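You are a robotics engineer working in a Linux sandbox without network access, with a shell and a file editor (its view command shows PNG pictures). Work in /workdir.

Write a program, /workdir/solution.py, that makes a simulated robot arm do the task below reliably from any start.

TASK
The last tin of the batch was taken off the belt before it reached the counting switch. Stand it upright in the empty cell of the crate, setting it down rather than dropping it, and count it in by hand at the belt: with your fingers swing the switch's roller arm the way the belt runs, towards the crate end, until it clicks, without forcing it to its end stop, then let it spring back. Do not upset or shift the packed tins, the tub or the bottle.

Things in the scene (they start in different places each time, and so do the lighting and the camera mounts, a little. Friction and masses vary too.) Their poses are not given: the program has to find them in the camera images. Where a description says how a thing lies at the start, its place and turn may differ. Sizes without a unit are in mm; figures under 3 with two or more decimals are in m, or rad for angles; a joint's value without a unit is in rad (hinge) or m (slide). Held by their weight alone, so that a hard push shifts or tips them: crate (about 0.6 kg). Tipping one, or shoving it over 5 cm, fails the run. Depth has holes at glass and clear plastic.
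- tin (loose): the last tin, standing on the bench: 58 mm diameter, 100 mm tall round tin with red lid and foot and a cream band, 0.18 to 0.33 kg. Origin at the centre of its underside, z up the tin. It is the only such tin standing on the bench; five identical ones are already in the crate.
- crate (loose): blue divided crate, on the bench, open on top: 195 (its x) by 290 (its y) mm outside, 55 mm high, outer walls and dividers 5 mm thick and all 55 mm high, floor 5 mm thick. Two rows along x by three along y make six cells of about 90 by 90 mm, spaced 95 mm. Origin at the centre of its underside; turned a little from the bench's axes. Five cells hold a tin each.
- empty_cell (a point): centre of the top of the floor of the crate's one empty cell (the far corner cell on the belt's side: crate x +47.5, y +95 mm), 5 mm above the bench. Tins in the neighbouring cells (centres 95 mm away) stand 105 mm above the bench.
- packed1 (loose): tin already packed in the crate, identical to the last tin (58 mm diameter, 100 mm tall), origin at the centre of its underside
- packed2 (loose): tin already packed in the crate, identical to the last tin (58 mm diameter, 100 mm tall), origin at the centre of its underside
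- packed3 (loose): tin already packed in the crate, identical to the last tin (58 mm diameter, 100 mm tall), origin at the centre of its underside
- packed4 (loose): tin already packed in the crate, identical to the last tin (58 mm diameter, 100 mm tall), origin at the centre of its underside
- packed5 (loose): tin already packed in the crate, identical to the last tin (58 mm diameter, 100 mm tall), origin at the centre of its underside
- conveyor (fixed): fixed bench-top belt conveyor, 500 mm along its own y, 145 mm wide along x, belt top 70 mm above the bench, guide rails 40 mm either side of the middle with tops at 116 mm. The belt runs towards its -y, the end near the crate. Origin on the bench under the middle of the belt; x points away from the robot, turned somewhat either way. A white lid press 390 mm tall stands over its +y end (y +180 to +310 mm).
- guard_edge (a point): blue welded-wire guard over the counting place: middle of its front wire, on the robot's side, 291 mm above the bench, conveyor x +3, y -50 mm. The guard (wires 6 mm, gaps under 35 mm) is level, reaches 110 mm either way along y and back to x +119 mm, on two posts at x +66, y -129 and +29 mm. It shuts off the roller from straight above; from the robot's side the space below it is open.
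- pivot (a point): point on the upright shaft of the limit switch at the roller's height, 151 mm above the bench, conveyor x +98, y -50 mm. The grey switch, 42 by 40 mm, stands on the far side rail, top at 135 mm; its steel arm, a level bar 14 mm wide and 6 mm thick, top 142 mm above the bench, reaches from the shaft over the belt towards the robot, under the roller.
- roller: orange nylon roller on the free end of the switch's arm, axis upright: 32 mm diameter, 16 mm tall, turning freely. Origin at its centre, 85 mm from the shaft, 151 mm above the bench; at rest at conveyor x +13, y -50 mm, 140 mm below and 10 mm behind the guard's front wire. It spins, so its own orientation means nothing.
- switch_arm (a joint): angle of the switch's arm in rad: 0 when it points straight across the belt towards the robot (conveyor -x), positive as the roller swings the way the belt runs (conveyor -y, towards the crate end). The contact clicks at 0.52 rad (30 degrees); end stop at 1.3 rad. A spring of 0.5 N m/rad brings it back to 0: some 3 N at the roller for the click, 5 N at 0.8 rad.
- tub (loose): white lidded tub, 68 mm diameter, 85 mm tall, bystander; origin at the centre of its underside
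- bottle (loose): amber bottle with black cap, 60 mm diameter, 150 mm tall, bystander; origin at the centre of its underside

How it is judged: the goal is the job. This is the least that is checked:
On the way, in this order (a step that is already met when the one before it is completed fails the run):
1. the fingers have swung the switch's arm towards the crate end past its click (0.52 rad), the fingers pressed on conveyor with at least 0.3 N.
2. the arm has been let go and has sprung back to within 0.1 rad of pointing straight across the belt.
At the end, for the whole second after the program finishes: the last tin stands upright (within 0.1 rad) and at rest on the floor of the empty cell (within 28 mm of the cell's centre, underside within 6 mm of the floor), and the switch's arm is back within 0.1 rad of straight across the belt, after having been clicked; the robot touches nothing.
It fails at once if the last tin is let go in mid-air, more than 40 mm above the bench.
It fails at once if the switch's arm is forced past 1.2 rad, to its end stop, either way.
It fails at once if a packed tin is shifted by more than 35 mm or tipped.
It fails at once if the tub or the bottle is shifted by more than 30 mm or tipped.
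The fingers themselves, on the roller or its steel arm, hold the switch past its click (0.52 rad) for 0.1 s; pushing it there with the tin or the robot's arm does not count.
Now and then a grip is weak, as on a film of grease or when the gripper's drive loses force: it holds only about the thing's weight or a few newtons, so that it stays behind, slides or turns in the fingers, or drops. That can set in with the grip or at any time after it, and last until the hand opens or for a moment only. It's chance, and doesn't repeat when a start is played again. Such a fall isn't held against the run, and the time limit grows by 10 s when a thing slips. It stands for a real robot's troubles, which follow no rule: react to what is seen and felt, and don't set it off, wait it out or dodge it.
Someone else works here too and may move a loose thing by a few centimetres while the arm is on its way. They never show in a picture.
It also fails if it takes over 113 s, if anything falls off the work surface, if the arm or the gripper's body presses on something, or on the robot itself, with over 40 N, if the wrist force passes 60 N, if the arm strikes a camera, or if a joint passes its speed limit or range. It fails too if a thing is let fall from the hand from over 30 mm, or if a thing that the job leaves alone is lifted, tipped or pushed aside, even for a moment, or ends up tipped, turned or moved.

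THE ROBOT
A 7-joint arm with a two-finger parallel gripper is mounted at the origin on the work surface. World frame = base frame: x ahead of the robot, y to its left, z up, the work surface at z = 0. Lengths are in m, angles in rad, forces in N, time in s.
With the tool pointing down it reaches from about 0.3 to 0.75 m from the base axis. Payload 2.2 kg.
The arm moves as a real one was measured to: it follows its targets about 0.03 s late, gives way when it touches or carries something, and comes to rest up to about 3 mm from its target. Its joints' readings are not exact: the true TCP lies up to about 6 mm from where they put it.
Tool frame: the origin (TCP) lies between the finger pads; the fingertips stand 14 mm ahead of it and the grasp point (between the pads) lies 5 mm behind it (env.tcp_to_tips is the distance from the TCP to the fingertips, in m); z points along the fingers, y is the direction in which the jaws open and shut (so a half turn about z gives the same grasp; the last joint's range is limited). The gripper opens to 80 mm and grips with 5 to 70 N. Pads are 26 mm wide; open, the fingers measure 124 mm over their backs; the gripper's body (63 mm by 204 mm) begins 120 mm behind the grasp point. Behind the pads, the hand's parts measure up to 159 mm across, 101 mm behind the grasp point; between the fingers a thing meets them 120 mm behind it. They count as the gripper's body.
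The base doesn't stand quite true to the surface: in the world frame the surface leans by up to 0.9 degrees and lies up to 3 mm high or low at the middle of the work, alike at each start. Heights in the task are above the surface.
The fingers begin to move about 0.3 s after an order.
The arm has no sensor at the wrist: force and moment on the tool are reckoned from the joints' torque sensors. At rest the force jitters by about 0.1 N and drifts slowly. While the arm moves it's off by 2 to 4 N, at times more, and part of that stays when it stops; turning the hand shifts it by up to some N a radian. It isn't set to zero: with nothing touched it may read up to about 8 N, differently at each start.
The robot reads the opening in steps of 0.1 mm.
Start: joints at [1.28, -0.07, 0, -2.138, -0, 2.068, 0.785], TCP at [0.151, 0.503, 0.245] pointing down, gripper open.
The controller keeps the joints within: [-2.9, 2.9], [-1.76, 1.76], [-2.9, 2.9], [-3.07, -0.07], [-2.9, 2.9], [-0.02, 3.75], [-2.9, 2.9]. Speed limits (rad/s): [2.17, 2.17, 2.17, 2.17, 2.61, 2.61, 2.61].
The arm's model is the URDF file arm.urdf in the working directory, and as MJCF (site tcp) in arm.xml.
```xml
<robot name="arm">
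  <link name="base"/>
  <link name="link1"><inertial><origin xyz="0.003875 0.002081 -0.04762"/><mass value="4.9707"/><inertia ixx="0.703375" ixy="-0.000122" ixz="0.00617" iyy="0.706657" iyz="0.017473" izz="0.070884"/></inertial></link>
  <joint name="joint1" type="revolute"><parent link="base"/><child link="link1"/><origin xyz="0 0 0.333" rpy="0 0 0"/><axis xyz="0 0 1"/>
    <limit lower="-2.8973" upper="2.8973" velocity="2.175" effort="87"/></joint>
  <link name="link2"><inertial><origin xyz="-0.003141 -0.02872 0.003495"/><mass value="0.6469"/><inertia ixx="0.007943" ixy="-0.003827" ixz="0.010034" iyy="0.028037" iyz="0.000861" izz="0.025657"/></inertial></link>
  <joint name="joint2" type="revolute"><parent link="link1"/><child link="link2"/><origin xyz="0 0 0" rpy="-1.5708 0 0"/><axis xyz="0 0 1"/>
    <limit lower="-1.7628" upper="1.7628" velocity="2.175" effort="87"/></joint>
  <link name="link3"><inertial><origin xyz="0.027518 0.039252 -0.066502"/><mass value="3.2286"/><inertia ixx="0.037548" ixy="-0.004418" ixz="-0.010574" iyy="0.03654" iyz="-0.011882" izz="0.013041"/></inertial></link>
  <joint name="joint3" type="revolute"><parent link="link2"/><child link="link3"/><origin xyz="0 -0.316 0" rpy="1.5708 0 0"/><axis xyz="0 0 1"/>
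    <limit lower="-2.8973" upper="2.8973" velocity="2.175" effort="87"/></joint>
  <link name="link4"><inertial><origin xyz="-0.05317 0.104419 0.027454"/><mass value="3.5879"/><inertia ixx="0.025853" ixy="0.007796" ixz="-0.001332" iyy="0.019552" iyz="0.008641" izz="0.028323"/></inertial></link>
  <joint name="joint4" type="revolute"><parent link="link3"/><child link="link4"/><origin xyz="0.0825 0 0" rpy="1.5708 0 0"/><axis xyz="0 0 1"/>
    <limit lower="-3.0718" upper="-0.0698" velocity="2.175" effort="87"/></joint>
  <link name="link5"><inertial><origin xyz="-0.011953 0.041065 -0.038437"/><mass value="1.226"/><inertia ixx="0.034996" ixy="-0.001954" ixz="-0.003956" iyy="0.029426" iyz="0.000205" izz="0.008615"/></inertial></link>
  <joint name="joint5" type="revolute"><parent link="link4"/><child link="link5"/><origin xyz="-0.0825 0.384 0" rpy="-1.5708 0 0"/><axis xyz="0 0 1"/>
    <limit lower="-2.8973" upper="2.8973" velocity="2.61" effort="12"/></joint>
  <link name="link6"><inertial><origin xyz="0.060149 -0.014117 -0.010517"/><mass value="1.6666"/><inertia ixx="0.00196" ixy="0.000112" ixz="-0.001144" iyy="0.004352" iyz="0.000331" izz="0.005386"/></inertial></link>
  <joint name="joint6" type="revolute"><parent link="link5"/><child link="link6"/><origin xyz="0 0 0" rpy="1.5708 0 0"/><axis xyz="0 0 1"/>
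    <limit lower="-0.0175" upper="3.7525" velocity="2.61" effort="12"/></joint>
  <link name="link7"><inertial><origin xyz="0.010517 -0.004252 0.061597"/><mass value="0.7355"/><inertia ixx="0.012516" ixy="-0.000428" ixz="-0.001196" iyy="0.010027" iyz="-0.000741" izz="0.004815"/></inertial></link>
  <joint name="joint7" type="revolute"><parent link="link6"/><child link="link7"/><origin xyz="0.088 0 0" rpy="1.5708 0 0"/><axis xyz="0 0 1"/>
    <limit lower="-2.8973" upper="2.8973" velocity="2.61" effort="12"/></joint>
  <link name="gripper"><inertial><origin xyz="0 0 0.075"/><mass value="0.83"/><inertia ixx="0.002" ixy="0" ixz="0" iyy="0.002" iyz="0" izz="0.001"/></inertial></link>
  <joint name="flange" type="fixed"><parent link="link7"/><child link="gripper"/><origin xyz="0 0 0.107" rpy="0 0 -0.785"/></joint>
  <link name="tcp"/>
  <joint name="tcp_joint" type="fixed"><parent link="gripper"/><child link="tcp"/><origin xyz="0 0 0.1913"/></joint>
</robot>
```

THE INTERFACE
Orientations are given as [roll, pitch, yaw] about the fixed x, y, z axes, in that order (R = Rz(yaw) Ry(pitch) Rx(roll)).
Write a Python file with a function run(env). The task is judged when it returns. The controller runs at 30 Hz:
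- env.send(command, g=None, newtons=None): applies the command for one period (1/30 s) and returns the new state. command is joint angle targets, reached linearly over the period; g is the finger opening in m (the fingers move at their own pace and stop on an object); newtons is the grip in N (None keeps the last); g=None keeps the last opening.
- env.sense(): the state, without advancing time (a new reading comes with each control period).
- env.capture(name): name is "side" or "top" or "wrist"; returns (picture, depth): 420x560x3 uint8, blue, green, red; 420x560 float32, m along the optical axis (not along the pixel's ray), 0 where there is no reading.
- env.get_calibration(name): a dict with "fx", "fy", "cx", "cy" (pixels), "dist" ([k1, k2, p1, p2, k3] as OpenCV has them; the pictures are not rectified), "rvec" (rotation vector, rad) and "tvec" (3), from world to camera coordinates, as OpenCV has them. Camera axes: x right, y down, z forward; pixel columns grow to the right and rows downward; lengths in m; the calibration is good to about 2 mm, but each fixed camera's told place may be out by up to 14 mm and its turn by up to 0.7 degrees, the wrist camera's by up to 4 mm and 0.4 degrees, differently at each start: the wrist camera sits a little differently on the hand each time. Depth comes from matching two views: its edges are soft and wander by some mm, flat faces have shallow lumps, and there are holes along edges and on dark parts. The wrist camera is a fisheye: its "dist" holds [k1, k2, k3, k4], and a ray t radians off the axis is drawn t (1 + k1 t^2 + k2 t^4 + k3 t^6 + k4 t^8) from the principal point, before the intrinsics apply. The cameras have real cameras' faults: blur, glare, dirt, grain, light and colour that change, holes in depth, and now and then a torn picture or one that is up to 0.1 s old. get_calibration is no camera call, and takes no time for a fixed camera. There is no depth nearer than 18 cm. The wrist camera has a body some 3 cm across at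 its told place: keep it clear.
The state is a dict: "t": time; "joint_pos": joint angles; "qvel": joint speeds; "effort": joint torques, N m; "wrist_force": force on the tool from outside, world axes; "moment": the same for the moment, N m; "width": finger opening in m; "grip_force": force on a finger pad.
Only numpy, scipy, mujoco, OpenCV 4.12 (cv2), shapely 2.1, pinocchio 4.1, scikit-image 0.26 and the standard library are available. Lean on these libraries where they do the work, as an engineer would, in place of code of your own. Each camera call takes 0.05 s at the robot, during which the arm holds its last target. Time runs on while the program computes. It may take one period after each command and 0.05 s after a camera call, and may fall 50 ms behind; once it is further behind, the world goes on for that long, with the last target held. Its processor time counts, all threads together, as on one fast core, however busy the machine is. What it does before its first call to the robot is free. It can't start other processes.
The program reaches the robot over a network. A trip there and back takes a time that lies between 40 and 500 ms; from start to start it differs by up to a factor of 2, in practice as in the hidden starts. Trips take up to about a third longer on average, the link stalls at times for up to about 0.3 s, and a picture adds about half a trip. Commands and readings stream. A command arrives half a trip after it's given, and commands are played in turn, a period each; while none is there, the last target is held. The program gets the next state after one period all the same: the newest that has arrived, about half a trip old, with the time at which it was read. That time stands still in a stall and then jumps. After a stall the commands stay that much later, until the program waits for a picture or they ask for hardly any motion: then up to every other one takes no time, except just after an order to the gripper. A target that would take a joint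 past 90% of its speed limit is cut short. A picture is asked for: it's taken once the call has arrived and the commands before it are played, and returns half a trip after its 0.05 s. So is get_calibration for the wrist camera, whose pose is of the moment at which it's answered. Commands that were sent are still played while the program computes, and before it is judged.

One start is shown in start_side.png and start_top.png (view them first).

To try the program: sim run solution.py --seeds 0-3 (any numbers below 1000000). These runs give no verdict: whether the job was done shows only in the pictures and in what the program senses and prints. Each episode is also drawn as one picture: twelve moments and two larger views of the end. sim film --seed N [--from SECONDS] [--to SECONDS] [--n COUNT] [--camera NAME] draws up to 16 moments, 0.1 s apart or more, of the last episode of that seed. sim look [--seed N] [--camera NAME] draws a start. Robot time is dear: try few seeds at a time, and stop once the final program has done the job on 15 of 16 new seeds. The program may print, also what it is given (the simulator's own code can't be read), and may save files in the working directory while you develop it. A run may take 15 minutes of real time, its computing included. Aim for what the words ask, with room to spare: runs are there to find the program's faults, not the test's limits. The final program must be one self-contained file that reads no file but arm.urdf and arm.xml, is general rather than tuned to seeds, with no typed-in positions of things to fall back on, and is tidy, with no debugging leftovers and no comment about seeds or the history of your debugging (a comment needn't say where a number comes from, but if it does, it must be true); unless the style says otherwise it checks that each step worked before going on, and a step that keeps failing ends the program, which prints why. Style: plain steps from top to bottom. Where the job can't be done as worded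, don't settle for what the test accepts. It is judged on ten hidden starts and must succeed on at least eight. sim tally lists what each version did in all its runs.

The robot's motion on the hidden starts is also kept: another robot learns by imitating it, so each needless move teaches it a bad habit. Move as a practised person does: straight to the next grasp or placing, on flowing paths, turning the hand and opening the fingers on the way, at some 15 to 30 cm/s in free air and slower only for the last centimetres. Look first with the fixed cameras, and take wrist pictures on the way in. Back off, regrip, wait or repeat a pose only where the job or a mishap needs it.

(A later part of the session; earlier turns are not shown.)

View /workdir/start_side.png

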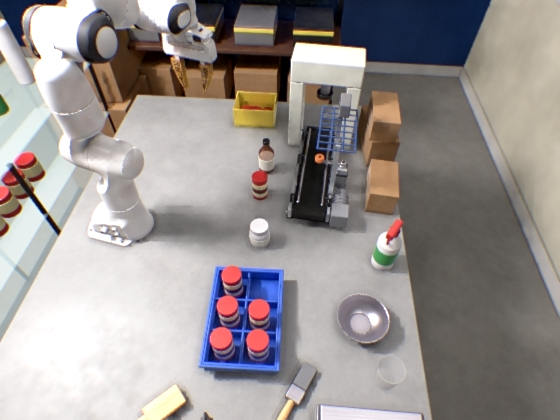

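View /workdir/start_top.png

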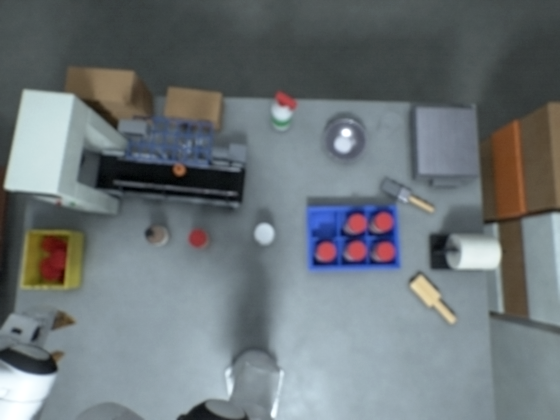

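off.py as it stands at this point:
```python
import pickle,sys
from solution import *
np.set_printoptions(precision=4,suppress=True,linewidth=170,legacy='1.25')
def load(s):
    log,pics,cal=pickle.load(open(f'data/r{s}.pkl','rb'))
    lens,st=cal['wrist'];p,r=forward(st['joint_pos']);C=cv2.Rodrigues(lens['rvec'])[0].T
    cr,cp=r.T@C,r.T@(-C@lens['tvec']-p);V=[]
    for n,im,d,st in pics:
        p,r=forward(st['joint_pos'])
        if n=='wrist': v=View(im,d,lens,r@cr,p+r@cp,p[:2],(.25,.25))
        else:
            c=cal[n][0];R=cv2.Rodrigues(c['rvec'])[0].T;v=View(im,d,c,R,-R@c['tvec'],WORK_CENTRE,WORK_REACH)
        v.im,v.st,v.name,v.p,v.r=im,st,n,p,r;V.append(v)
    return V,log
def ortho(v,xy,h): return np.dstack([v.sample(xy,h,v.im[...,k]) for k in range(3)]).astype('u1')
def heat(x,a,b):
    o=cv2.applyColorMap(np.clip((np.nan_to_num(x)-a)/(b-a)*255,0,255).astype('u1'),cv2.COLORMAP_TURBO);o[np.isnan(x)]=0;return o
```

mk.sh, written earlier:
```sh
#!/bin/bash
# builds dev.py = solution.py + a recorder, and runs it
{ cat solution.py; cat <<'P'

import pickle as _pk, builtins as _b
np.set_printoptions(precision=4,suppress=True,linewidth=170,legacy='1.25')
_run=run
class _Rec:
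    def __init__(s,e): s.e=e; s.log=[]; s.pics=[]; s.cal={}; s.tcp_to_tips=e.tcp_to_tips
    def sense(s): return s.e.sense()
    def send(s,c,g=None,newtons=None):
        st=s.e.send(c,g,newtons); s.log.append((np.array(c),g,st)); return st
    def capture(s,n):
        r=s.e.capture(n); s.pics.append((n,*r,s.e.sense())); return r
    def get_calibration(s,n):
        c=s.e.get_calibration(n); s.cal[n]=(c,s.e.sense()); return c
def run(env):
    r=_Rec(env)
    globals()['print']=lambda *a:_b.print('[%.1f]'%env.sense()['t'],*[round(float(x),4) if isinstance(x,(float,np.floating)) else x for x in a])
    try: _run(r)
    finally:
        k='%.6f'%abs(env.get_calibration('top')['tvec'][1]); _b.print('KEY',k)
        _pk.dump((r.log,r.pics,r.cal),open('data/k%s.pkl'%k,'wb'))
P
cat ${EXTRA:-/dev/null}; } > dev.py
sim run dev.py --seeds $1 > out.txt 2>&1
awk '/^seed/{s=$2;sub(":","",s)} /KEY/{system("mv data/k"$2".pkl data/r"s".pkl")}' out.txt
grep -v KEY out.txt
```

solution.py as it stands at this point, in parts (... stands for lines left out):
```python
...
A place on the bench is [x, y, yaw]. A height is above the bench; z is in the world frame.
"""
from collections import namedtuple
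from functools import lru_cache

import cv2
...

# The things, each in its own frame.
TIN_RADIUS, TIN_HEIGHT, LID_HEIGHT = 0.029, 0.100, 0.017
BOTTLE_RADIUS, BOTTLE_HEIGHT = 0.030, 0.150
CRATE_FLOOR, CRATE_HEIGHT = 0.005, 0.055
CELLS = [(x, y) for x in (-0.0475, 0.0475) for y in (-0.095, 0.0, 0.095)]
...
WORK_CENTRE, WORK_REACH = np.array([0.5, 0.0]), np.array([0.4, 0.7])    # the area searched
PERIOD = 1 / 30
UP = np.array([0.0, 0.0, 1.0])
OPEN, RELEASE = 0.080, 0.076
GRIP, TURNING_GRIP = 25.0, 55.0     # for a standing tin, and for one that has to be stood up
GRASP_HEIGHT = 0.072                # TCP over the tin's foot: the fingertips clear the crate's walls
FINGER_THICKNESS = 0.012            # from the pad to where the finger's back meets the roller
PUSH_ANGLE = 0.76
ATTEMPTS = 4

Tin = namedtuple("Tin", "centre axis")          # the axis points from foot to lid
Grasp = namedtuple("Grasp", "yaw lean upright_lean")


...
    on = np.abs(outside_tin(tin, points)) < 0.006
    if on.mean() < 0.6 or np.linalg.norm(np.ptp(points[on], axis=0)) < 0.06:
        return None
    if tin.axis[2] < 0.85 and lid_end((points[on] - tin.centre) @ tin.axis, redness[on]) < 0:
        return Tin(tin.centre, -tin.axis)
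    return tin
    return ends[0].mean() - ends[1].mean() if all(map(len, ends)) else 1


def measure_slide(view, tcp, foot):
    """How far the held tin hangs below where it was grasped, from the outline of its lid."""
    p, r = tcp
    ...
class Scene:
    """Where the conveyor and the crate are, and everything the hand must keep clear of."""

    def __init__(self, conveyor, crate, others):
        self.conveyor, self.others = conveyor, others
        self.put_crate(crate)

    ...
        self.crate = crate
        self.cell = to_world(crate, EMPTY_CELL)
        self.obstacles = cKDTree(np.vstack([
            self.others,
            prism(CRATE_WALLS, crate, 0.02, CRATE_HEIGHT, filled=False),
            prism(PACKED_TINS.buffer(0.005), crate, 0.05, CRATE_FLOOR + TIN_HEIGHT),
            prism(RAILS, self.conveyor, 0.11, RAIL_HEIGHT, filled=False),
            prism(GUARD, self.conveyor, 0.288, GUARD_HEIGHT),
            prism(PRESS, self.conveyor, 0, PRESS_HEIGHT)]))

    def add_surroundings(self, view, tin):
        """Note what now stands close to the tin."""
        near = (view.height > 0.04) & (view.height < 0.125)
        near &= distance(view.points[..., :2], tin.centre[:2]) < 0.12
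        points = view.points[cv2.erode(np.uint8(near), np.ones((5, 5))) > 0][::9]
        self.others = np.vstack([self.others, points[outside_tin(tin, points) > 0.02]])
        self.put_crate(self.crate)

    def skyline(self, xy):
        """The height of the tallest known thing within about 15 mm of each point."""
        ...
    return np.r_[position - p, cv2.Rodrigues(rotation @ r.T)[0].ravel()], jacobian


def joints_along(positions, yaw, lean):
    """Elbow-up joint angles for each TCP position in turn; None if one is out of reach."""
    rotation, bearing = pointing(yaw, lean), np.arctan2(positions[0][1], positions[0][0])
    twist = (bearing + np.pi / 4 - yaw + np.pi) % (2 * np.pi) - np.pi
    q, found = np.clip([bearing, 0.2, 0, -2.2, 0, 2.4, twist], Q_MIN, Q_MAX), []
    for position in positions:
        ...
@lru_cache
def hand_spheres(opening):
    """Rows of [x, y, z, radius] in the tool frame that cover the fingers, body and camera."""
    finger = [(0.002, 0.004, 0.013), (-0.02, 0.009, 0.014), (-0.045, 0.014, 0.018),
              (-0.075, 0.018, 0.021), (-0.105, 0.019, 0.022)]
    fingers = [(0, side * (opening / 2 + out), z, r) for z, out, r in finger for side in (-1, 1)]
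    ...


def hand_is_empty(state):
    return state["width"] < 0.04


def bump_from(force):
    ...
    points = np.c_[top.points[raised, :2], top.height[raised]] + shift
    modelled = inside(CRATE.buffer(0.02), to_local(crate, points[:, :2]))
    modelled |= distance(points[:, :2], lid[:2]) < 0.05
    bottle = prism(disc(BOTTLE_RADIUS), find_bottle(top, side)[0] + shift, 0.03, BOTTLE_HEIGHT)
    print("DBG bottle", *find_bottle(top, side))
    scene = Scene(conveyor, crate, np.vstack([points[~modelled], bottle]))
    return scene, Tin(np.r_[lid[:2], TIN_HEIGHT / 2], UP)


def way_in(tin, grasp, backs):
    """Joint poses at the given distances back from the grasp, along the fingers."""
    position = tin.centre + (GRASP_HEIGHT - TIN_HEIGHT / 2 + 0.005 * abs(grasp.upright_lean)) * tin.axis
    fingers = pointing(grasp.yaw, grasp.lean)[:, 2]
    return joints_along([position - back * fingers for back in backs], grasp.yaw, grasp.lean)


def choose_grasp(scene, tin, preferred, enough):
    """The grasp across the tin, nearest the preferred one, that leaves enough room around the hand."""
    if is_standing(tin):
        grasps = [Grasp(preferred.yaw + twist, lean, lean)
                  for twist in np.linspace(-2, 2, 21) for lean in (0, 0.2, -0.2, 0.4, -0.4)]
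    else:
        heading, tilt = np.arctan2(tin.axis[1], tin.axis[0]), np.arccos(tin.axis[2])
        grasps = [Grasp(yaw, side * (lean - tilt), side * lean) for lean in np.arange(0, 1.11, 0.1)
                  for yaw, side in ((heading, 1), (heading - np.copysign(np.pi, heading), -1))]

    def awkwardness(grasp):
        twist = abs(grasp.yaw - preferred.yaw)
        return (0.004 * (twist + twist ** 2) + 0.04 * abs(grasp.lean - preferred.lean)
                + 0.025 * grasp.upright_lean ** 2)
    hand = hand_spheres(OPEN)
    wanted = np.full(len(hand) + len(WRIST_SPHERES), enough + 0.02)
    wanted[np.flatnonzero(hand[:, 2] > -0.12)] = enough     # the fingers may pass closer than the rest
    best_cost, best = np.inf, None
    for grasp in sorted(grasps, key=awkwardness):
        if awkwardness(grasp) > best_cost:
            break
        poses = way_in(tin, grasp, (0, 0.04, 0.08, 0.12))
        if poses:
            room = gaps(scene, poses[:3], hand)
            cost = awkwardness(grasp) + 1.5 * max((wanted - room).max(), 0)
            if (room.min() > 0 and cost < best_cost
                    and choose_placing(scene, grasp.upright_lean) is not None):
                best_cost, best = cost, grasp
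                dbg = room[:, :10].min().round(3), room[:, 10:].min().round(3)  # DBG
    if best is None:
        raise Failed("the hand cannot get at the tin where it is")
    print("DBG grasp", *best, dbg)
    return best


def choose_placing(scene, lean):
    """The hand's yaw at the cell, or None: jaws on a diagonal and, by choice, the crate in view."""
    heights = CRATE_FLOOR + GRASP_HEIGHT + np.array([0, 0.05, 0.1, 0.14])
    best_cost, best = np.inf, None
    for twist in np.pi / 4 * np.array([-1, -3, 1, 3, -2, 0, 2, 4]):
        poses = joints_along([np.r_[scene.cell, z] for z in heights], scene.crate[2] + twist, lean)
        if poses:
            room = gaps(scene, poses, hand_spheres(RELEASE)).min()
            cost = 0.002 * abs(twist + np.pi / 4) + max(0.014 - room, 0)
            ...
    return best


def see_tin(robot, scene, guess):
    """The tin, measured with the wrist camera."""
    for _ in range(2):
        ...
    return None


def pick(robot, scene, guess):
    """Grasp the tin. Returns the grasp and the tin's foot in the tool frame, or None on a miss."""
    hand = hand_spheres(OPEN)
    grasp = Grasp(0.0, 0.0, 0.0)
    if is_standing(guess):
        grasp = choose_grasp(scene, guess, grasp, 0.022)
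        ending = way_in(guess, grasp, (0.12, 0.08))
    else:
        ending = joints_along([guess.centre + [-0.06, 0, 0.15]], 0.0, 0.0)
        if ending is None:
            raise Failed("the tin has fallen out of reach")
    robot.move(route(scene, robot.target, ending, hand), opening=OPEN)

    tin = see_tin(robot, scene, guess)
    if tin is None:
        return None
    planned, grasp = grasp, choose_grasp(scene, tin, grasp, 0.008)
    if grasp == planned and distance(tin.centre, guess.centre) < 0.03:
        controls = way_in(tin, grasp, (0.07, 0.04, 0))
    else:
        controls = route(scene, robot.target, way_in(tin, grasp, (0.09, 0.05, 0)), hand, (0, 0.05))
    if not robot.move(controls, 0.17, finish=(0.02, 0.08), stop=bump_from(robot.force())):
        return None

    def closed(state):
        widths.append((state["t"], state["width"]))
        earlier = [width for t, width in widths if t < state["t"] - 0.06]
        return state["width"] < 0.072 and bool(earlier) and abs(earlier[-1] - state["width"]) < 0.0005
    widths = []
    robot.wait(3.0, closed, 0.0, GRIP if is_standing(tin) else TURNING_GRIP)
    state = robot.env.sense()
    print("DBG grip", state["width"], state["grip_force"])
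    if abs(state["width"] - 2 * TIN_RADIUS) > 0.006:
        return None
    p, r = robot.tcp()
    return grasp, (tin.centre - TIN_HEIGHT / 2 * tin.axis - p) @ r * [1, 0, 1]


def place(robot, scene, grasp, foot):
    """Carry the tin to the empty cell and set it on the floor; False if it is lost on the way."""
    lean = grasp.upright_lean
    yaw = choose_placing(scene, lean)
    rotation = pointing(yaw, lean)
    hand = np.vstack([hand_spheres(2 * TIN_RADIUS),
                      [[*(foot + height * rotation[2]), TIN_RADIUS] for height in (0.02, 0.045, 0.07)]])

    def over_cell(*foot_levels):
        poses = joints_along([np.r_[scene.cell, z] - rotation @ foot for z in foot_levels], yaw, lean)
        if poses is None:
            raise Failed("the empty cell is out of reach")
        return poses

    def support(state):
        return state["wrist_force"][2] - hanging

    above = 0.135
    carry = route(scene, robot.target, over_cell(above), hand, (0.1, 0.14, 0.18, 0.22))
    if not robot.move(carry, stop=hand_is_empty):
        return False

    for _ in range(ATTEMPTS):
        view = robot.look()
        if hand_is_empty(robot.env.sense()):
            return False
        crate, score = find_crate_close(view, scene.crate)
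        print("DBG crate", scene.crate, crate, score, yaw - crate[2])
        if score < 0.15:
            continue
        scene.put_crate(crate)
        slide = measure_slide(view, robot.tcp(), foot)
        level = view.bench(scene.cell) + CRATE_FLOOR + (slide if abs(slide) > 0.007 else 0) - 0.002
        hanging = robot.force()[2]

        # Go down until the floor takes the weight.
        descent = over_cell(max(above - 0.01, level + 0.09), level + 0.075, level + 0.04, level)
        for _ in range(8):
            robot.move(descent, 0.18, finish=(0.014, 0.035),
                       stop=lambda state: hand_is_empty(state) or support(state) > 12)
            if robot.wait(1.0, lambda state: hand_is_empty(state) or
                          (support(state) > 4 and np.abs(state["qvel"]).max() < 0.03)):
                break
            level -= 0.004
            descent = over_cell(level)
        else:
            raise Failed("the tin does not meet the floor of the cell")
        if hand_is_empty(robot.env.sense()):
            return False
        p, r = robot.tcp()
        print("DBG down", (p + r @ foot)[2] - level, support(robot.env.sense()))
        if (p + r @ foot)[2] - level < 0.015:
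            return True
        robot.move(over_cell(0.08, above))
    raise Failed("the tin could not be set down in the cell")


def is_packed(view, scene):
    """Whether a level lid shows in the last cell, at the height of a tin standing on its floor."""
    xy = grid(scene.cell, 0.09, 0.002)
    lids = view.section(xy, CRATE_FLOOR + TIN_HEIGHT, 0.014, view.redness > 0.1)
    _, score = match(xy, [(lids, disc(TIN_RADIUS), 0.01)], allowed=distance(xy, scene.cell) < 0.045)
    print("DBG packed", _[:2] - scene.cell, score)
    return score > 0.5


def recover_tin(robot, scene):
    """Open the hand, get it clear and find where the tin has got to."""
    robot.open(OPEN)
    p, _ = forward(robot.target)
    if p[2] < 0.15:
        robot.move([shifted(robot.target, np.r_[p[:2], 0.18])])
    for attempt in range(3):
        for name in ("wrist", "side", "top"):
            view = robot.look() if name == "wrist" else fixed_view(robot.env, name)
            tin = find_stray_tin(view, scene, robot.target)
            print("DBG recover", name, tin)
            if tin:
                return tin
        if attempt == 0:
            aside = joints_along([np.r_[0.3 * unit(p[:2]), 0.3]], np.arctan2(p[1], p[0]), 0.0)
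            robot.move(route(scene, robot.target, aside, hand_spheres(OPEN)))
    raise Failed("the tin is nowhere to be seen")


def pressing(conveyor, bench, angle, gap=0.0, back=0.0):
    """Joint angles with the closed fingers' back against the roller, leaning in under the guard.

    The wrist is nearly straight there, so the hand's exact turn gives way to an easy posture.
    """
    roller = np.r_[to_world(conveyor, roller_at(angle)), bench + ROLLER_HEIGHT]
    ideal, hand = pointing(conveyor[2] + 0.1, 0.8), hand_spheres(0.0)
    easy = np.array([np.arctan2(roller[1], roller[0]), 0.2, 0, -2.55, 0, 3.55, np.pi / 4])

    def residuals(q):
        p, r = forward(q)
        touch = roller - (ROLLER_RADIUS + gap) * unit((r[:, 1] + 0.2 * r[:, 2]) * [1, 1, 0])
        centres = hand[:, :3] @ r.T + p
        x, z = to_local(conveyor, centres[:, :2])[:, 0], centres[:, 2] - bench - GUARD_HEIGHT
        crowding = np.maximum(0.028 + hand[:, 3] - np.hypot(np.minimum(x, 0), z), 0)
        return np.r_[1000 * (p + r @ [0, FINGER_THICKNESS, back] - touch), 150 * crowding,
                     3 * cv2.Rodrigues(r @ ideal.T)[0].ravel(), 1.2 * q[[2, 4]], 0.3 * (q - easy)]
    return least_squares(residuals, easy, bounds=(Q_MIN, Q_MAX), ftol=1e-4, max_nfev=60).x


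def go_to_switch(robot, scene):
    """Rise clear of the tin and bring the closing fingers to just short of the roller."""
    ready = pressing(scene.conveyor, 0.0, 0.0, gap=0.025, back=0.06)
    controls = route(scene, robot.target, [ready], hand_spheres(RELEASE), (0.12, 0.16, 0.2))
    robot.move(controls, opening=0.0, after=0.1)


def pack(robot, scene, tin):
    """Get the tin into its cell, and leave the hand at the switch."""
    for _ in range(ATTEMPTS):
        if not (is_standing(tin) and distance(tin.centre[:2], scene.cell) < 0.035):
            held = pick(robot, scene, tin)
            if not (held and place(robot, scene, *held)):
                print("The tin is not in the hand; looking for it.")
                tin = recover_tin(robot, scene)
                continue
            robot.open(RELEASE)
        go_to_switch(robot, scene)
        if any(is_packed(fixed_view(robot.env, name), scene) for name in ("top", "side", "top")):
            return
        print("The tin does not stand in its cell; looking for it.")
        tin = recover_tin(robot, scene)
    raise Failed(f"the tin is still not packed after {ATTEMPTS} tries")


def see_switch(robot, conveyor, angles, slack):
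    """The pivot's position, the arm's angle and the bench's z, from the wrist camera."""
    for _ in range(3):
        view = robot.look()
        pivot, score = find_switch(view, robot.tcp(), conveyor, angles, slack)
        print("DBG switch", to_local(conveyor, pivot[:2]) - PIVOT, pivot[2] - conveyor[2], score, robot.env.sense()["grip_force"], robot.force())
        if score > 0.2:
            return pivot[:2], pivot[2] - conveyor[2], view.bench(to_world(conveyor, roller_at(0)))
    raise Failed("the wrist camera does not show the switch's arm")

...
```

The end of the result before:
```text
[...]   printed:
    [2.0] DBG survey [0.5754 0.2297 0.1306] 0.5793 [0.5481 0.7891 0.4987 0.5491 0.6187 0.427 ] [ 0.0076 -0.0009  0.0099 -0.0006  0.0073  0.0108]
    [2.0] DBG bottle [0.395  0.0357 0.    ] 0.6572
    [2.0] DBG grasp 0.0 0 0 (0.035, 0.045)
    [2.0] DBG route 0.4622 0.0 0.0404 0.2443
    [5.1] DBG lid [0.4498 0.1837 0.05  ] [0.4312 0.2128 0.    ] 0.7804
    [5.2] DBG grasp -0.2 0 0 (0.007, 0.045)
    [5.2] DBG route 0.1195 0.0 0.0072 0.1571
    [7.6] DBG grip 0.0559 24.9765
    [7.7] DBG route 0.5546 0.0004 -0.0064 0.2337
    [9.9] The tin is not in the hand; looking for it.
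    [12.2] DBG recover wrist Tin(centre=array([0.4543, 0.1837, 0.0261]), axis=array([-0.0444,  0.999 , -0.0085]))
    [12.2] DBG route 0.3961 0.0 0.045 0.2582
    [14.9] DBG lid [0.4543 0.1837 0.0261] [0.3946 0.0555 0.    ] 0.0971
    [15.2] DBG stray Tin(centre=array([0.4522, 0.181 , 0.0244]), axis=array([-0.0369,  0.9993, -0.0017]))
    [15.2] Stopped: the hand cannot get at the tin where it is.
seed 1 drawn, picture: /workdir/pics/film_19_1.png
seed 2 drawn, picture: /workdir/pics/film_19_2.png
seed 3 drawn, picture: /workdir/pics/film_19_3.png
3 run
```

```bash
cd /workdir; cat > t6.py <<'E'
from off import *
o=[];z=[]
for s,i in ((1,6),(2,4),(3,4)):
    V,log=load(s);v=V[i];o.append(v.im);z.append(cv2.resize(v.im[90:240,180:380],(560,420),interpolation=cv2.INTER_CUBIC))
    t=dict(zip((1,2,3),(Tin(np.array([0.4447, 0.2713, 0.0228]),np.array([-0.1293,  0.9916, -0.0027])),Tin(np.array([0.4148, 0.1274, 0.0227]),np.array([-0.9946,  0.1027,  0.0139])),Tin(np.array([0.4522, 0.181 , 0.0244]),np.array([-0.0369,  0.9993, -0.0017])))))[s]
    P=v.points.reshape(-1,3);k=(abs(outside_tin(t,P))<.003)&(P[:,2]>.04);a=(P[k]-t.centre)@t.axis;r=v.redness.ravel()[k]
    print(s,[(x,round(float(np.median(r[abs(a-x/1e3)<.002])),2)) for x in range(-48,49,4)])
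V=load(1)[0]
cv2.imwrite('pics/z.png',np.vstack([np.hstack(o),np.hstack(z),np.hstack([V[3].im,V[4].im,V[7].im])]))
E
python3 t6.py
```

View /workdir/pics/z.png

View /workdir/pics/film_19_1.png

```text
1 [(-48, 0.83), (-44, 1.02), (-40, 1.04), (-36, 0.95), (-32, 0.24), (-28, 0.01), (-24, 0.01), (-20, 0.01), (-16, 0.06), (-12, 0.48), (-8, 0.55), (-4, 0.55), (0, 0.54), (4, 0.51), (8, 0.08), (12, 0.02), (16, 0.02), (20, 0.02), (24, 0.03), (28, 0.47), (32, 0.96), (36, 0.99), (40, 0.99), (44, 1.0), (48, 0.9)]
2 [(-48, 0.61), (-44, 0.67), (-40, 0.66), (-36, 0.43), (-32, 0.02), (-28, -0.02), (-24, -0.02), (-20, -0.02), (-16, 0.08), (-12, 0.4), (-8, 0.43), (-4, 0.45), (0, 0.46), (4, 0.31), (8, 0.01), (12, -0.02), (16, -0.02), (20, -0.02), (24, 0.01), (28, 0.47), (32, 0.69), (36, 0.7), (40, 0.69), (44, 0.7), (48, 0.6)]
3 [(-48, 0.82), (-44, 1.02), (-40, 1.06), (-36, 0.95), (-32, 0.17), (-28, 0.04), (-24, 0.04), (-20, 0.03), (-16, 0.08), (-12, 0.54), (-8, 0.63), (-4, 0.65), (0, 0.65), (4, 0.49), (8, 0.07), (12, 0.03), (16, 0.03), (20, 0.03), (24, 0.04), (28, 0.5), (32, 0.96), (36, 1.0), (40, 0.98), (44, 0.99), (48, 0.89)]
```

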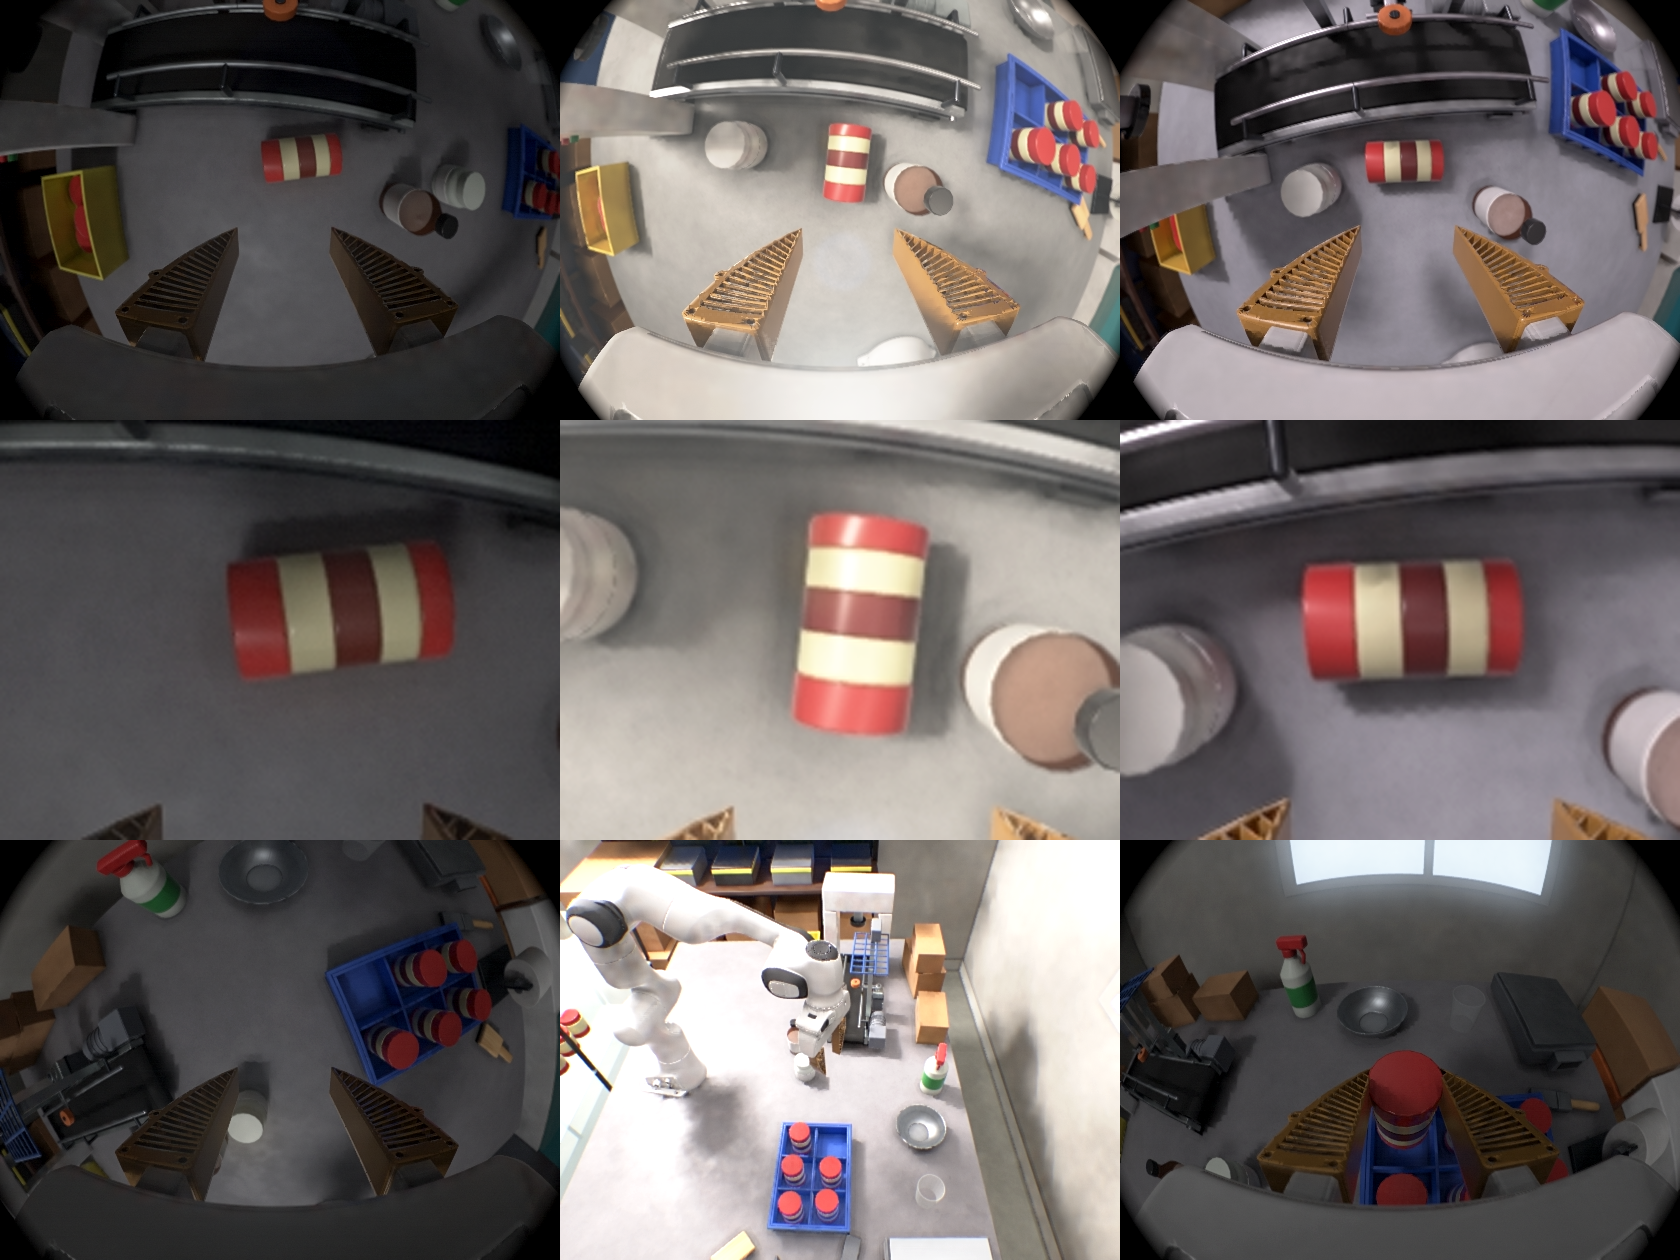

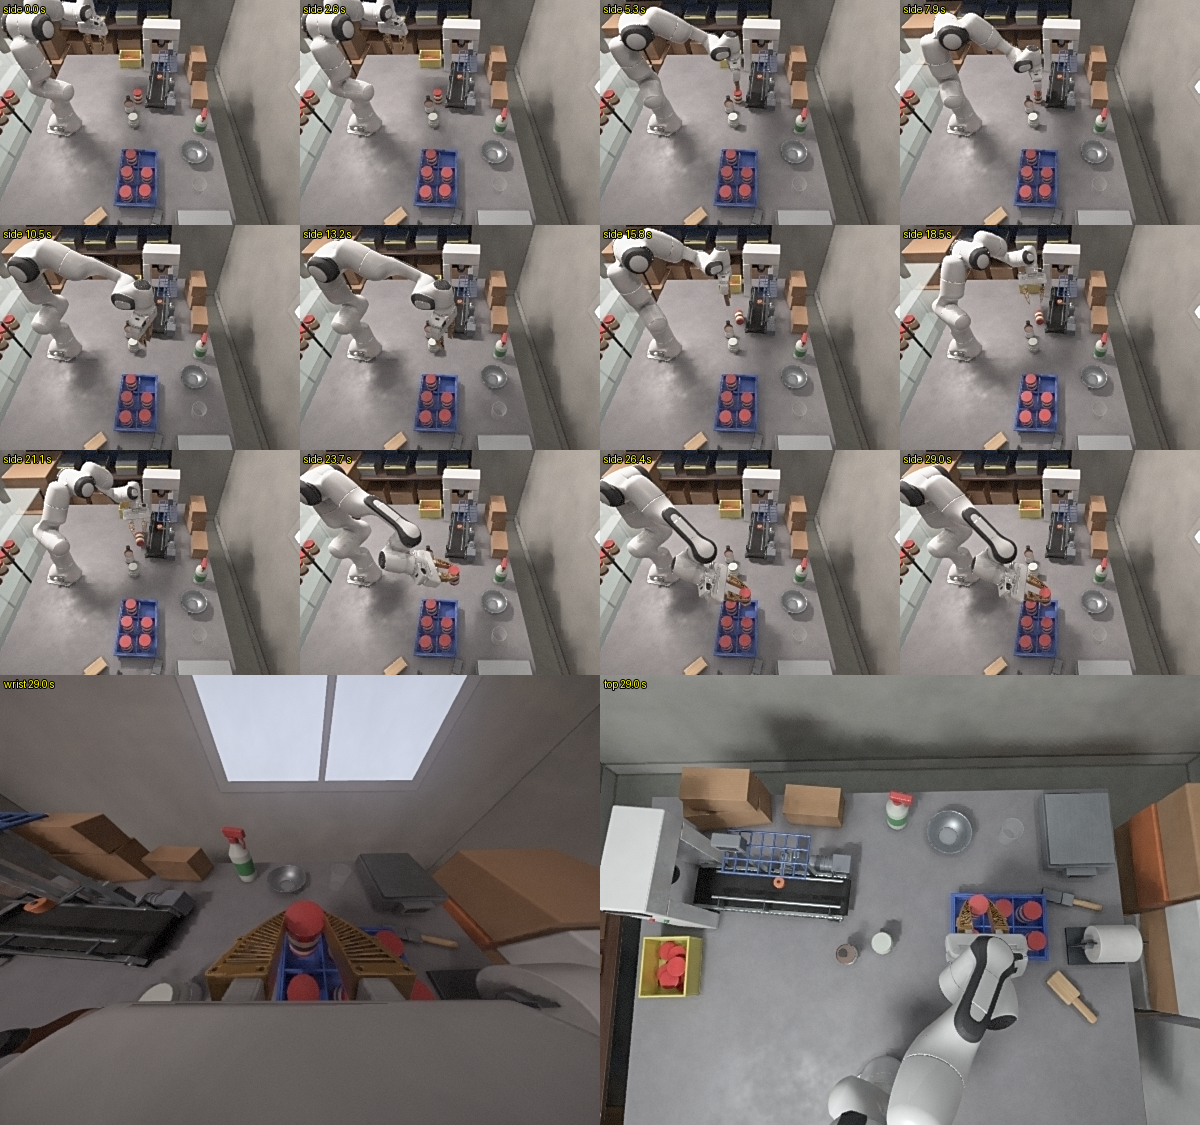

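```bash
cd /workdir; python3 - <<'E'
s=open('solution.py').read()
def rep(a,b):
    global s
    assert a in s,a
    s=s.replace(a,b)
def between(a,b,new):
    global s
    i=s.index(a);j=s.index(b,i);s=s[:i]+new+s[j:]
rep('''BOTTLE_RADIUS, BOTTLE_HEIGHT = ''','''CREAM_BANDS = [(0.022, 0.044), (0.063, 0.083)]      # up from the tin's foot
BOTTLE_RADIUS, BOTTLE_HEIGHT = ''')
rep('OPEN, RELEASE = 0.080, 0.076','OPEN, AJAR = 0.080, 0.074')
rep('''GRIP, TURNING_GRIP = 25.0, 55.0     # for a standing tin, and for one that has to be stood up''','''GRIP, TURNING_GRIP = 25.0, 45.0     # for a standing tin, and for one that has to be stood up''')
rep('''Tin = namedtuple("Tin", "centre axis")          # the axis points from foot to lid
Grasp = namedtuple("Grasp", "yaw lean upright_lean")''','''# A tin's axis points from its foot to its lid.
Tin = namedtuple("Tin", "centre axis")
# The hand is turned by pointing(yaw, lean), then rolled about the tin's axis. upright_lean is the
# lean at which the held tin would stand upright; height is the TCP's distance from the tin's foot.
Grasp = namedtuple("Grasp", "yaw lean upright_lean roll height", defaults=(0, 0, 0, 0, GRASP_HEIGHT))''')
between('    if tin.axis[2] < 0.85 and lid_end','def measure_slide','''    if tin.axis[2] > 0.85:
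        return tin

    def red_on_cream(candidate):
        height = (points[on] - candidate.centre) @ candidate.axis + TIN_HEIGHT / 2
        cream = np.any([(low < height) & (height < high) for low, high in CREAM_BANDS], axis=0)
        return (redness[on] - redness[on].mean()) @ cream
    return min([tin, Tin(tin.centre, -tin.axis)], key=red_on_cream)


''')
rep('''    def __init__(self, conveyor, crate, others):
        self.conveyor, self.others = conveyor, others''','''    def __init__(self, conveyor, crate, bottle, others):
        self.conveyor, self.bottle, self.others = conveyor, bottle, others
        self.bench = None       # z of the bench under a point, once the wrist camera has seen it''')
rep('''            self.others,
''','''            self.others,
            prism(disc(BOTTLE_RADIUS), self.bottle, 0.01, 0.12),
            prism(disc(0.02), self.bottle, 0.12, BOTTLE_HEIGHT),
''')
between('        """Note what now stands close','        self.put_crate(self.crate)','''        """Bring the tin's surroundings up to date from a wrist view."""
        beyond = distance(view.points, view.origin) * ~view.hole
        columns, rows = np.clip(view.project(self.others), 0, [559, 419]).astype(int).T
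        gone = beyond[rows, columns] > distance(self.others, view.origin) + 0.015
        gone &= distance(self.others[:, :2], tin.centre[:2]) < 0.12
        near = (view.height > 0.03) & (view.height < 0.125)
        near &= distance(view.points[..., :2], tin.centre[:2]) < 0.14
        points = view.points[cv2.erode(np.uint8(near), np.ones((3, 3))) > 0][::9]
        self.others = np.vstack([self.others[~gone], points[outside_tin(tin, points) > 0.02]])
        self.bench = view.bench
''')
rep('''finger = [(0.002, 0.004, 0.013), (-0.02, 0.009, 0.014), (-0.045, 0.014, 0.018),''','''finger = [(0.002, 0.0, 0.013), (-0.02, 0.007, 0.014), (-0.045, 0.012, 0.018),''')
rep('''    bottle = prism(disc(BOTTLE_RADIUS), find_bottle(top, side)[0] + shift, 0.03, BOTTLE_HEIGHT)
''','')
rep('Scene(conveyor, crate, np.vstack([points[~modelled], bottle]))','Scene(conveyor, crate, find_bottle(top, side)[0] + shift, points[~modelled])')
rep('state["width"] < 0.04\n','state["width"] < 2 * TIN_RADIUS - 0.007\n')
between('def way_in','def see_tin','''def way_in(tin, grasp, backs):
    """Joint poses at the given distances back from the grasp, along the fingers."""
    position = tin.centre + (grasp.height - TIN_HEIGHT / 2) * tin.axis
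    rotation = Rotation.from_rotvec(grasp.roll * tin.axis).as_matrix() @ pointing(grasp.yaw, grasp.lean)
    return joints_along([position - back * rotation[:, 2] for back in backs], rotation)


def opening_for(tin):
    return OPEN if is_standing(tin) else AJAR


def choose_grasp(scene, tin, preferred, enough):
    """The grasp across the tin, nearest the preferred one, that leaves enough room around the hand."""
    if is_standing(tin):
        grasps = [Grasp(preferred.yaw + twist, lean, lean)
                  for twist in np.linspace(-2, 2, 21) for lean in (0, 0.2, -0.2, 0.4, -0.4)]
    else:
        heading, tilt = np.arctan2(tin.axis[1], tin.axis[0]), np.arccos(tin.axis[2])
        grasps = [Grasp(yaw, side * (lean - tilt), side * lean, roll, height)
                  for yaw, side in ((heading, 1), (heading - np.copysign(np.pi, heading), -1))
                  for lean in np.arange(0, 2.1, 0.2) if abs(lean - tilt) < 1.0
                  for roll in (0, 0.2, -0.2, 0.4, -0.4) for height in (0.055, 0.075, 0.035)]

    def awkwardness(grasp):
        twist = abs(grasp.yaw - preferred.yaw)
        return (0.004 * (twist + twist ** 2) + 0.04 * abs(grasp.lean - preferred.lean)
                + 0.025 * grasp.upright_lean ** 2 + 0.005 * abs(grasp.roll)
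                + 0.15 * abs(grasp.height - TIN_HEIGHT / 2))
    hand = hand_spheres(opening_for(tin))
    wanted = np.full(len(hand) + len(WRIST_SPHERES), enough + 0.02)
    wanted[np.flatnonzero(hand[:, 2] > -0.12)] = enough     # the fingers may pass closer than the rest
    best_cost, best = np.inf, None
    for grasp in sorted(grasps, key=awkwardness):
        if awkwardness(grasp) > best_cost:
            break
        poses = way_in(tin, grasp, (0.12, 0.08, 0.04, 0))
        if poses:
            room = gaps(scene, poses[1:], hand)
            cost = awkwardness(grasp) + 1.5 * max((wanted - room).max(), 0)
            if room.min() > 0 and cost < best_cost:
                best_cost, best = cost, grasp
                dbg = room[:, :10].min().round(3), room[:, 10:].min().round(3)  # DBG
    if best is None:
        raise Failed("the hand cannot get at the tin where it is")
    print("DBG grasp", *best, dbg)
    return best


''')
between('def pick(','def is_packed','''def pick(robot, scene, guess):
    """Grasp the tin. Returns the tin, the grasp and its foot in the tool frame; None on a miss."""
    planned = Grasp()
    if is_standing(guess):
        planned = choose_grasp(scene, guess, planned, 0.022)
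        ending = way_in(guess, planned, (0.12, 0.08))
    else:
        ending = joints_along([guess.centre + [-0.06, 0, 0.16]], pointing(0, 0))
        if ending is None:
            raise Failed("the tin has fallen out of reach")
    robot.move(route(scene, robot.target, ending, hand_spheres(OPEN)), opening=OPEN)

    tin = see_tin(robot, scene, guess)
    if tin is None:
        return None
    grasp = choose_grasp(scene, tin, planned, 0.008)
    if grasp == planned and distance(tin.centre, guess.centre) < 0.03:
        controls = way_in(tin, grasp, (0.07, 0.04, 0))
    else:
        ending = way_in(tin, grasp, (0.08, 0.04, 0))
        controls = route(scene, robot.target, ending, hand_spheres(opening_for(tin)), (0, 0.05))
    if not robot.move(controls, 0.17, (0.02, 0.08), opening_for(tin), stop=bump_from(robot.force())):
        return None

    width = robot.close(GRIP if is_standing(tin) else TURNING_GRIP)
    print("DBG grip", width, robot.env.sense()["grip_force"])
    if abs(width - 2 * TIN_RADIUS) > 0.006:
        return None
    p, r = robot.tcp()
    return tin, grasp, (tin.centre - TIN_HEIGHT / 2 * tin.axis - p) @ r * [1, 0, 1]


def carry(robot, scene, grasp, foot, ending):
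    """Lift the tin and take it to the ending's poses; False if it is lost on the way."""
    axis = pointing(0, grasp.upright_lean)[2]
    tin = [[*(foot + height * axis), TIN_RADIUS] for height in (0.02, 0.05, 0.08)]
    hand = np.vstack([hand_spheres(2 * TIN_RADIUS), tin])
    return robot.move(route(scene, robot.target, ending, hand, (0.1, 0.14, 0.18, 0.22)), stop=hand_is_empty)


def lower(robot, poses_at, level):
    """Lower the tin to the level, and on in small steps until something takes its weight.

    Returns the last level aimed at, or None if the tin is lost.
    """
    hanging = robot.force()[2]

    def struck(state):
        return hand_is_empty(state) or state["wrist_force"][2] - hanging > 12

    def resting(state):
        still = np.abs(state["qvel"]).max() < 0.03
        return hand_is_empty(state) or (still and state["wrist_force"][2] - hanging > 3.5)

    descent = poses_at(level + 0.1, level + 0.07, level + 0.035, level)
    descent = [q for q in descent if forward(q)[0][2] < forward(robot.target)[0][2]]
    for _ in range(8):
        robot.move(descent, 0.16, (0.014, 0.035), stop=struck)
        if robot.wait(1.0, resting):
            print("DBG down", robot.force()[2] - hanging, _)
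            return None if hand_is_empty(robot.env.sense()) else level
        level -= 0.004
        descent = poses_at(level)
    raise Failed("nothing takes the tin's weight where it should stand")


def set_aside(robot, scene, grasp, foot):
    """Stand a fallen tin on free bench, or lay it there if this grasp cannot stand it up.

    Returns the tin as it is put down, or None if it is lost on the way.
    """
    can_stand = abs(grasp.upright_lean) < 1.1
    lean = grasp.upright_lean - (0 if can_stand else np.copysign(np.pi / 2, grasp.upright_lean))
    axis = pointing(0, grasp.upright_lean)[2]
    centre = foot + TIN_HEIGHT / 2 * axis
    here = robot.tcp()[0][:2]

    def poses_at(spot, rotation, *levels):
        return joints_along([np.r_[spot, z] - rotation @ centre for z in levels], rotation)

    spots = grid(WORK_CENTRE, (0.2, 0.35), 0.05).reshape(-1, 2)
    free = scene.obstacles.query(np.c_[spots, np.full(len(spots), 0.05)])[0]
    spot_costs = distance(spots, here) + 8 * np.maximum(0.11 - free, 0)
    options = []
    for index in np.argsort(spot_costs)[:12]:
        spot = spots[index]
        level = scene.bench(spot) + (TIN_HEIGHT / 2 if can_stand else TIN_RADIUS) - 0.001
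        for yaw in np.arctan2(spot[1], spot[0]) + np.array([-1.9, -1.5, -1.1, 1.1, 1.5, 1.9]):
            poses = poses_at(spot, pointing(yaw, lean), level + 0.12, level + 0.05, level, level - 0.03)
            room = gaps(scene, poses[:3], hand_spheres(OPEN)).min() if poses else 0
            if room > 0.008 and free[index] > 0.07:
                cost = spot_costs[index] + 0.1 * np.abs(poses[0] - robot.target).max() - 5 * room
                options.append((cost, spot, pointing(yaw, lean), level, poses[:2]))
    if not options:
        raise Failed("there is no free spot to stand the tin up")
    _, spot, rotation, level, ending = min(options, key=lambda option: option[0])
    print("DBG aside", spot, can_stand, ending[0])
    if not carry(robot, scene, grasp, foot, ending):
        return None
    if lower(robot, partial(poses_at, spot, rotation), level) is None:
        return None
    return Tin(np.r_[spot, level], rotation @ axis)


def choose_placing(scene, lean):
    """The hand's rotation at the cell: jaws on a diagonal and, by choice, the crate in view."""
    heights = CRATE_FLOOR + GRASP_HEIGHT + np.array([0.14, 0.1, 0.05, 0])
    options = []
    for twist, cost in ((-np.pi / 4, 0), (-3 * np.pi / 4, 0.004), (np.pi / 4, 0.006)):
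        rotation = pointing(scene.crate[2] + twist, lean)
        poses = joints_along([np.r_[scene.cell, z] for z in heights], rotation)
        if poses:
            room = gaps(scene, poses, hand_spheres(AJAR)[2:]).min()     # the tips go close to the walls
            options.append((cost + max(0.012 - room, 0), room, rotation))
    if not options or max(room for _, room, _ in options) < 0:
        raise Failed("the hand cannot get at the empty cell")
    print("DBG placing", [round(o[1], 3) for o in options])
    return min(options, key=lambda option: option[0])[2]


def place(robot, scene, grasp, foot):
    """Carry the tin to the empty cell and set it on the floor; False if it is lost on the way."""
    rotation, above = choose_placing(scene, grasp.upright_lean), 0.135

    def over_cell(*foot_levels):
        poses = joints_along([np.r_[scene.cell, z] - rotation @ foot for z in foot_levels], rotation)
        if poses is None:
            raise Failed("the empty cell is out of reach")
        return poses

    if not carry(robot, scene, grasp, foot, over_cell(above)):
        return False
    for _ in range(ATTEMPTS):
        view = robot.look()
        if hand_is_empty(robot.env.sense()):
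            return False
        crate, score = find_crate_close(view, scene.crate)
        print("DBG crate", scene.crate, crate, score)
        if score < 0.15:
            continue
        scene.put_crate(crate)
        slide = measure_slide(view, robot.tcp(), foot)
        level = lower(robot, over_cell, view.bench(scene.cell) + CRATE_FLOOR + slide - 0.002)
        if level is None:
            return False
        p, r = robot.tcp()
        if (p + r @ foot)[2] - level < 0.015:
            return True
        print("The tin came to rest too high; lifting it to look again.")
        robot.move(over_cell(0.09, above))
    raise Failed("the tin could not be set down in the cell")


''')
between('def recover_tin','    for attempt in range(3)','''def let_go(robot):
    """Open the hand and, if it is down beside the tin, raise it clear."""
    p, _ = forward(robot.target)
    if p[2] < 0.14:
        robot.open(OPEN)
        robot.move([shifted(robot.target, np.r_[p[:2], z]) for z in np.linspace(p[2], 0.17, 4)[1:]])
    else:
        robot.wait(PERIOD, opening=OPEN)


def search_for_tin(robot, scene):
    """Find where the tin has got to, moving the arm out of the cameras' way if need be."""
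    p, _ = forward(robot.target)
''')
rep("np.arctan2(p[1], p[0]), 0.0)\n","pointing(np.arctan2(p[1], p[0]), 0))\n")
between('def pack(','def see_switch','''def pack(robot, scene, tin):
    """Get the tin into its cell, and leave the hand at the switch."""
    for _ in range(2 * ATTEMPTS):
        tin = tin or search_for_tin(robot, scene)
        if not (is_standing(tin) and distance(tin.centre[:2], scene.cell) < 0.035):
            tin, grasp, foot = pick(robot, scene, tin) or (None, None, None)
            if tin and not is_standing(tin):
                print("The tin has fallen over; standing it up.")
                tin = set_aside(robot, scene, grasp, foot)
                let_go(robot)
                continue
            if not (tin and place(robot, scene, grasp, foot)):
                print("The tin is not in the hand; looking for it.")
                tin = None
                let_go(robot)
                continue
            robot.open(AJAR)
        go_to_switch(robot, scene)
        if any(is_packed(fixed_view(robot.env, name), scene) for name in ("top", "side", "top")):
            return
        print("The tin does not stand in its cell; looking for it.")
        tin = None
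    raise Failed("the tin is still not packed after several tries")


''')
rep('RELEASE','AJAR')
rep('''def joints_along(positions, yaw, lean):''','def joints_along(positions, rotation):')
rep('''    rotation, bearing = pointing(yaw, lean), np.arctan2(positions[0][1], positions[0][0])
''','''    bearing = np.arctan2(positions[0][1], positions[0][0])
    yaw = np.arctan2(rotation[0, 1], -rotation[1, 1])
''')
rep('import lru_cache','import lru_cache, partial')
open('solution.py','w').write(s)
E
EXTRA=drop.py ./mk.sh 1-3 | grep -v -e survey -e bottle -e 'DBG arc'
```

```text
seed 1: stopped at 6.31 s: the program stopped with an error, or used up its computing time (6.31 s, 0.47 s of it while the program computed)
  peaks (forces smoothed over 0.04 s; joint_speed as a share of its limit): {'wrist_N': 2.58, 'joint_speed': 0.29}
  printed:
    Traceback (most recent call last):
      File "/workdir/dev.py", line 1007, in run
        try: _run(r)
             ~~~~^^^
      File "/workdir/dev.py", line 986, in run
        pack(robot, scene, tin)
        ~~~~^^^^^^^^^^^^^^^^^^^
      File "/workdir/dev.py", line 925, in pack
        tin, grasp, foot = pick(robot, scene, tin) or (None, None, None)
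                           ~~~~^^^^^^^^^^^^^^^^^^^
      File "/workdir/dev.py", line 729, in pick
        width = robot.close(GRIP if is_standing(tin) else TURNING_GRIP)
                ^^^^^^^^^^^
    AttributeError: 'Robot' object has no attribute 'close'
    [2.0] DBG grasp 0.2 0 0 0 0.072 (0.031, 0.042)
    [2.0] DBG route 0.4411 0.0 0.045 0.2443
    [5.0] DBG lid [0.4392 0.2038 0.05  ] [0.441  0.2057 0.    ] 0.9304
    [5.0] DBG grasp 0.2 0 0 0 0.072 (0.03, 0.041)
seed 2: stopped at 6.77 s: the program stopped with an error, or used up its computing time (6.77 s, 0.46 s of it while the program computed)
  peaks (forces smoothed over 0.04 s; joint_speed as a share of its limit): {'wrist_N': 2.11, 'joint_speed': 0.29}; upsets: ['tin was moved 19 mm at 4.4 s']
  printed:
    Traceback (most recent call last):
      File "/workdir/dev.py", line 1007, in run
        try: _run(r)
             ~~~~^^^
      File "/workdir/dev.py", line 986, in run
        pack(robot, scene, tin)
        ~~~~^^^^^^^^^^^^^^^^^^^
      File "/workdir/dev.py", line 925, in pack
        tin, grasp, foot = pick(robot, scene, tin) or (None, None, None)
                           ~~~~^^^^^^^^^^^^^^^^^^^
      File "/workdir/dev.py", line 729, in pick
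        width = robot.close(GRIP if is_standing(tin) else TURNING_GRIP)
                ^^^^^^^^^^^
    AttributeError: 'Robot' object has no attribute 'close'
    [2.1] DBG grasp 0.2 0 0 0 0.072 (0.027, 0.041)
    [2.1] DBG route 0.5068 0.0 0.0448 0.2446
    [5.4] DBG lid [0.4631 0.1341 0.05  ] [0.464  0.1224 0.    ] 0.936
    [5.5] DBG grasp 0.2 0 0 0 0.072 (0.018, 0.04)
seed 3: stopped at 6.68 s: the program stopped with an error, or used up its computing time (6.68 s, 0.52 s of it while the program computed)
  peaks (forces smoothed over 0.04 s; joint_speed as a share of its limit): {'wrist_N': 3.72, 'joint_speed': 0.36}; upsets: ['tin was moved 25 mm at 3.7 s']
  printed:
    Traceback (most recent call last):
      File "/workdir/dev.py", line 1007, in run
        try: _run(r)
             ~~~~^^^
      File "/workdir/dev.py", line 986, in run
        pack(robot, scene, tin)
        ~~~~^^^^^^^^^^^^^^^^^^^
      File "/workdir/dev.py", line 925, in pack
        tin, grasp, foot = pick(robot, scene, tin) or (None, None, None)
                           ~~~~^^^^^^^^^^^^^^^^^^^
      File "/workdir/dev.py", line 729, in pick
        width = robot.close(GRIP if is_standing(tin) else TURNING_GRIP)
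                ^^^^^^^^^^^
    AttributeError: 'Robot' object has no attribute 'close'
    [2.1] DBG grasp 0.0 0 0 0 0.072 (0.037, 0.045)
    [2.1] DBG route 0.4625 0.0 0.0403 0.2443
    [5.1] DBG lid [0.4498 0.1833 0.05  ] [0.4315 0.2127 0.    ] 0.7822
    [5.2] DBG grasp -0.2 0 0 0 0.072 (0.009, 0.045)
    [5.2] DBG route 0.1106 0.0 0.0088 0.152
seed 1 drawn, picture: /workdir/pics/film_22_1.png
seed 2 drawn, picture: /workdir/pics/film_22_2.png
seed 3 drawn, picture: /workdir/pics/film_22_3.png
3 run
```

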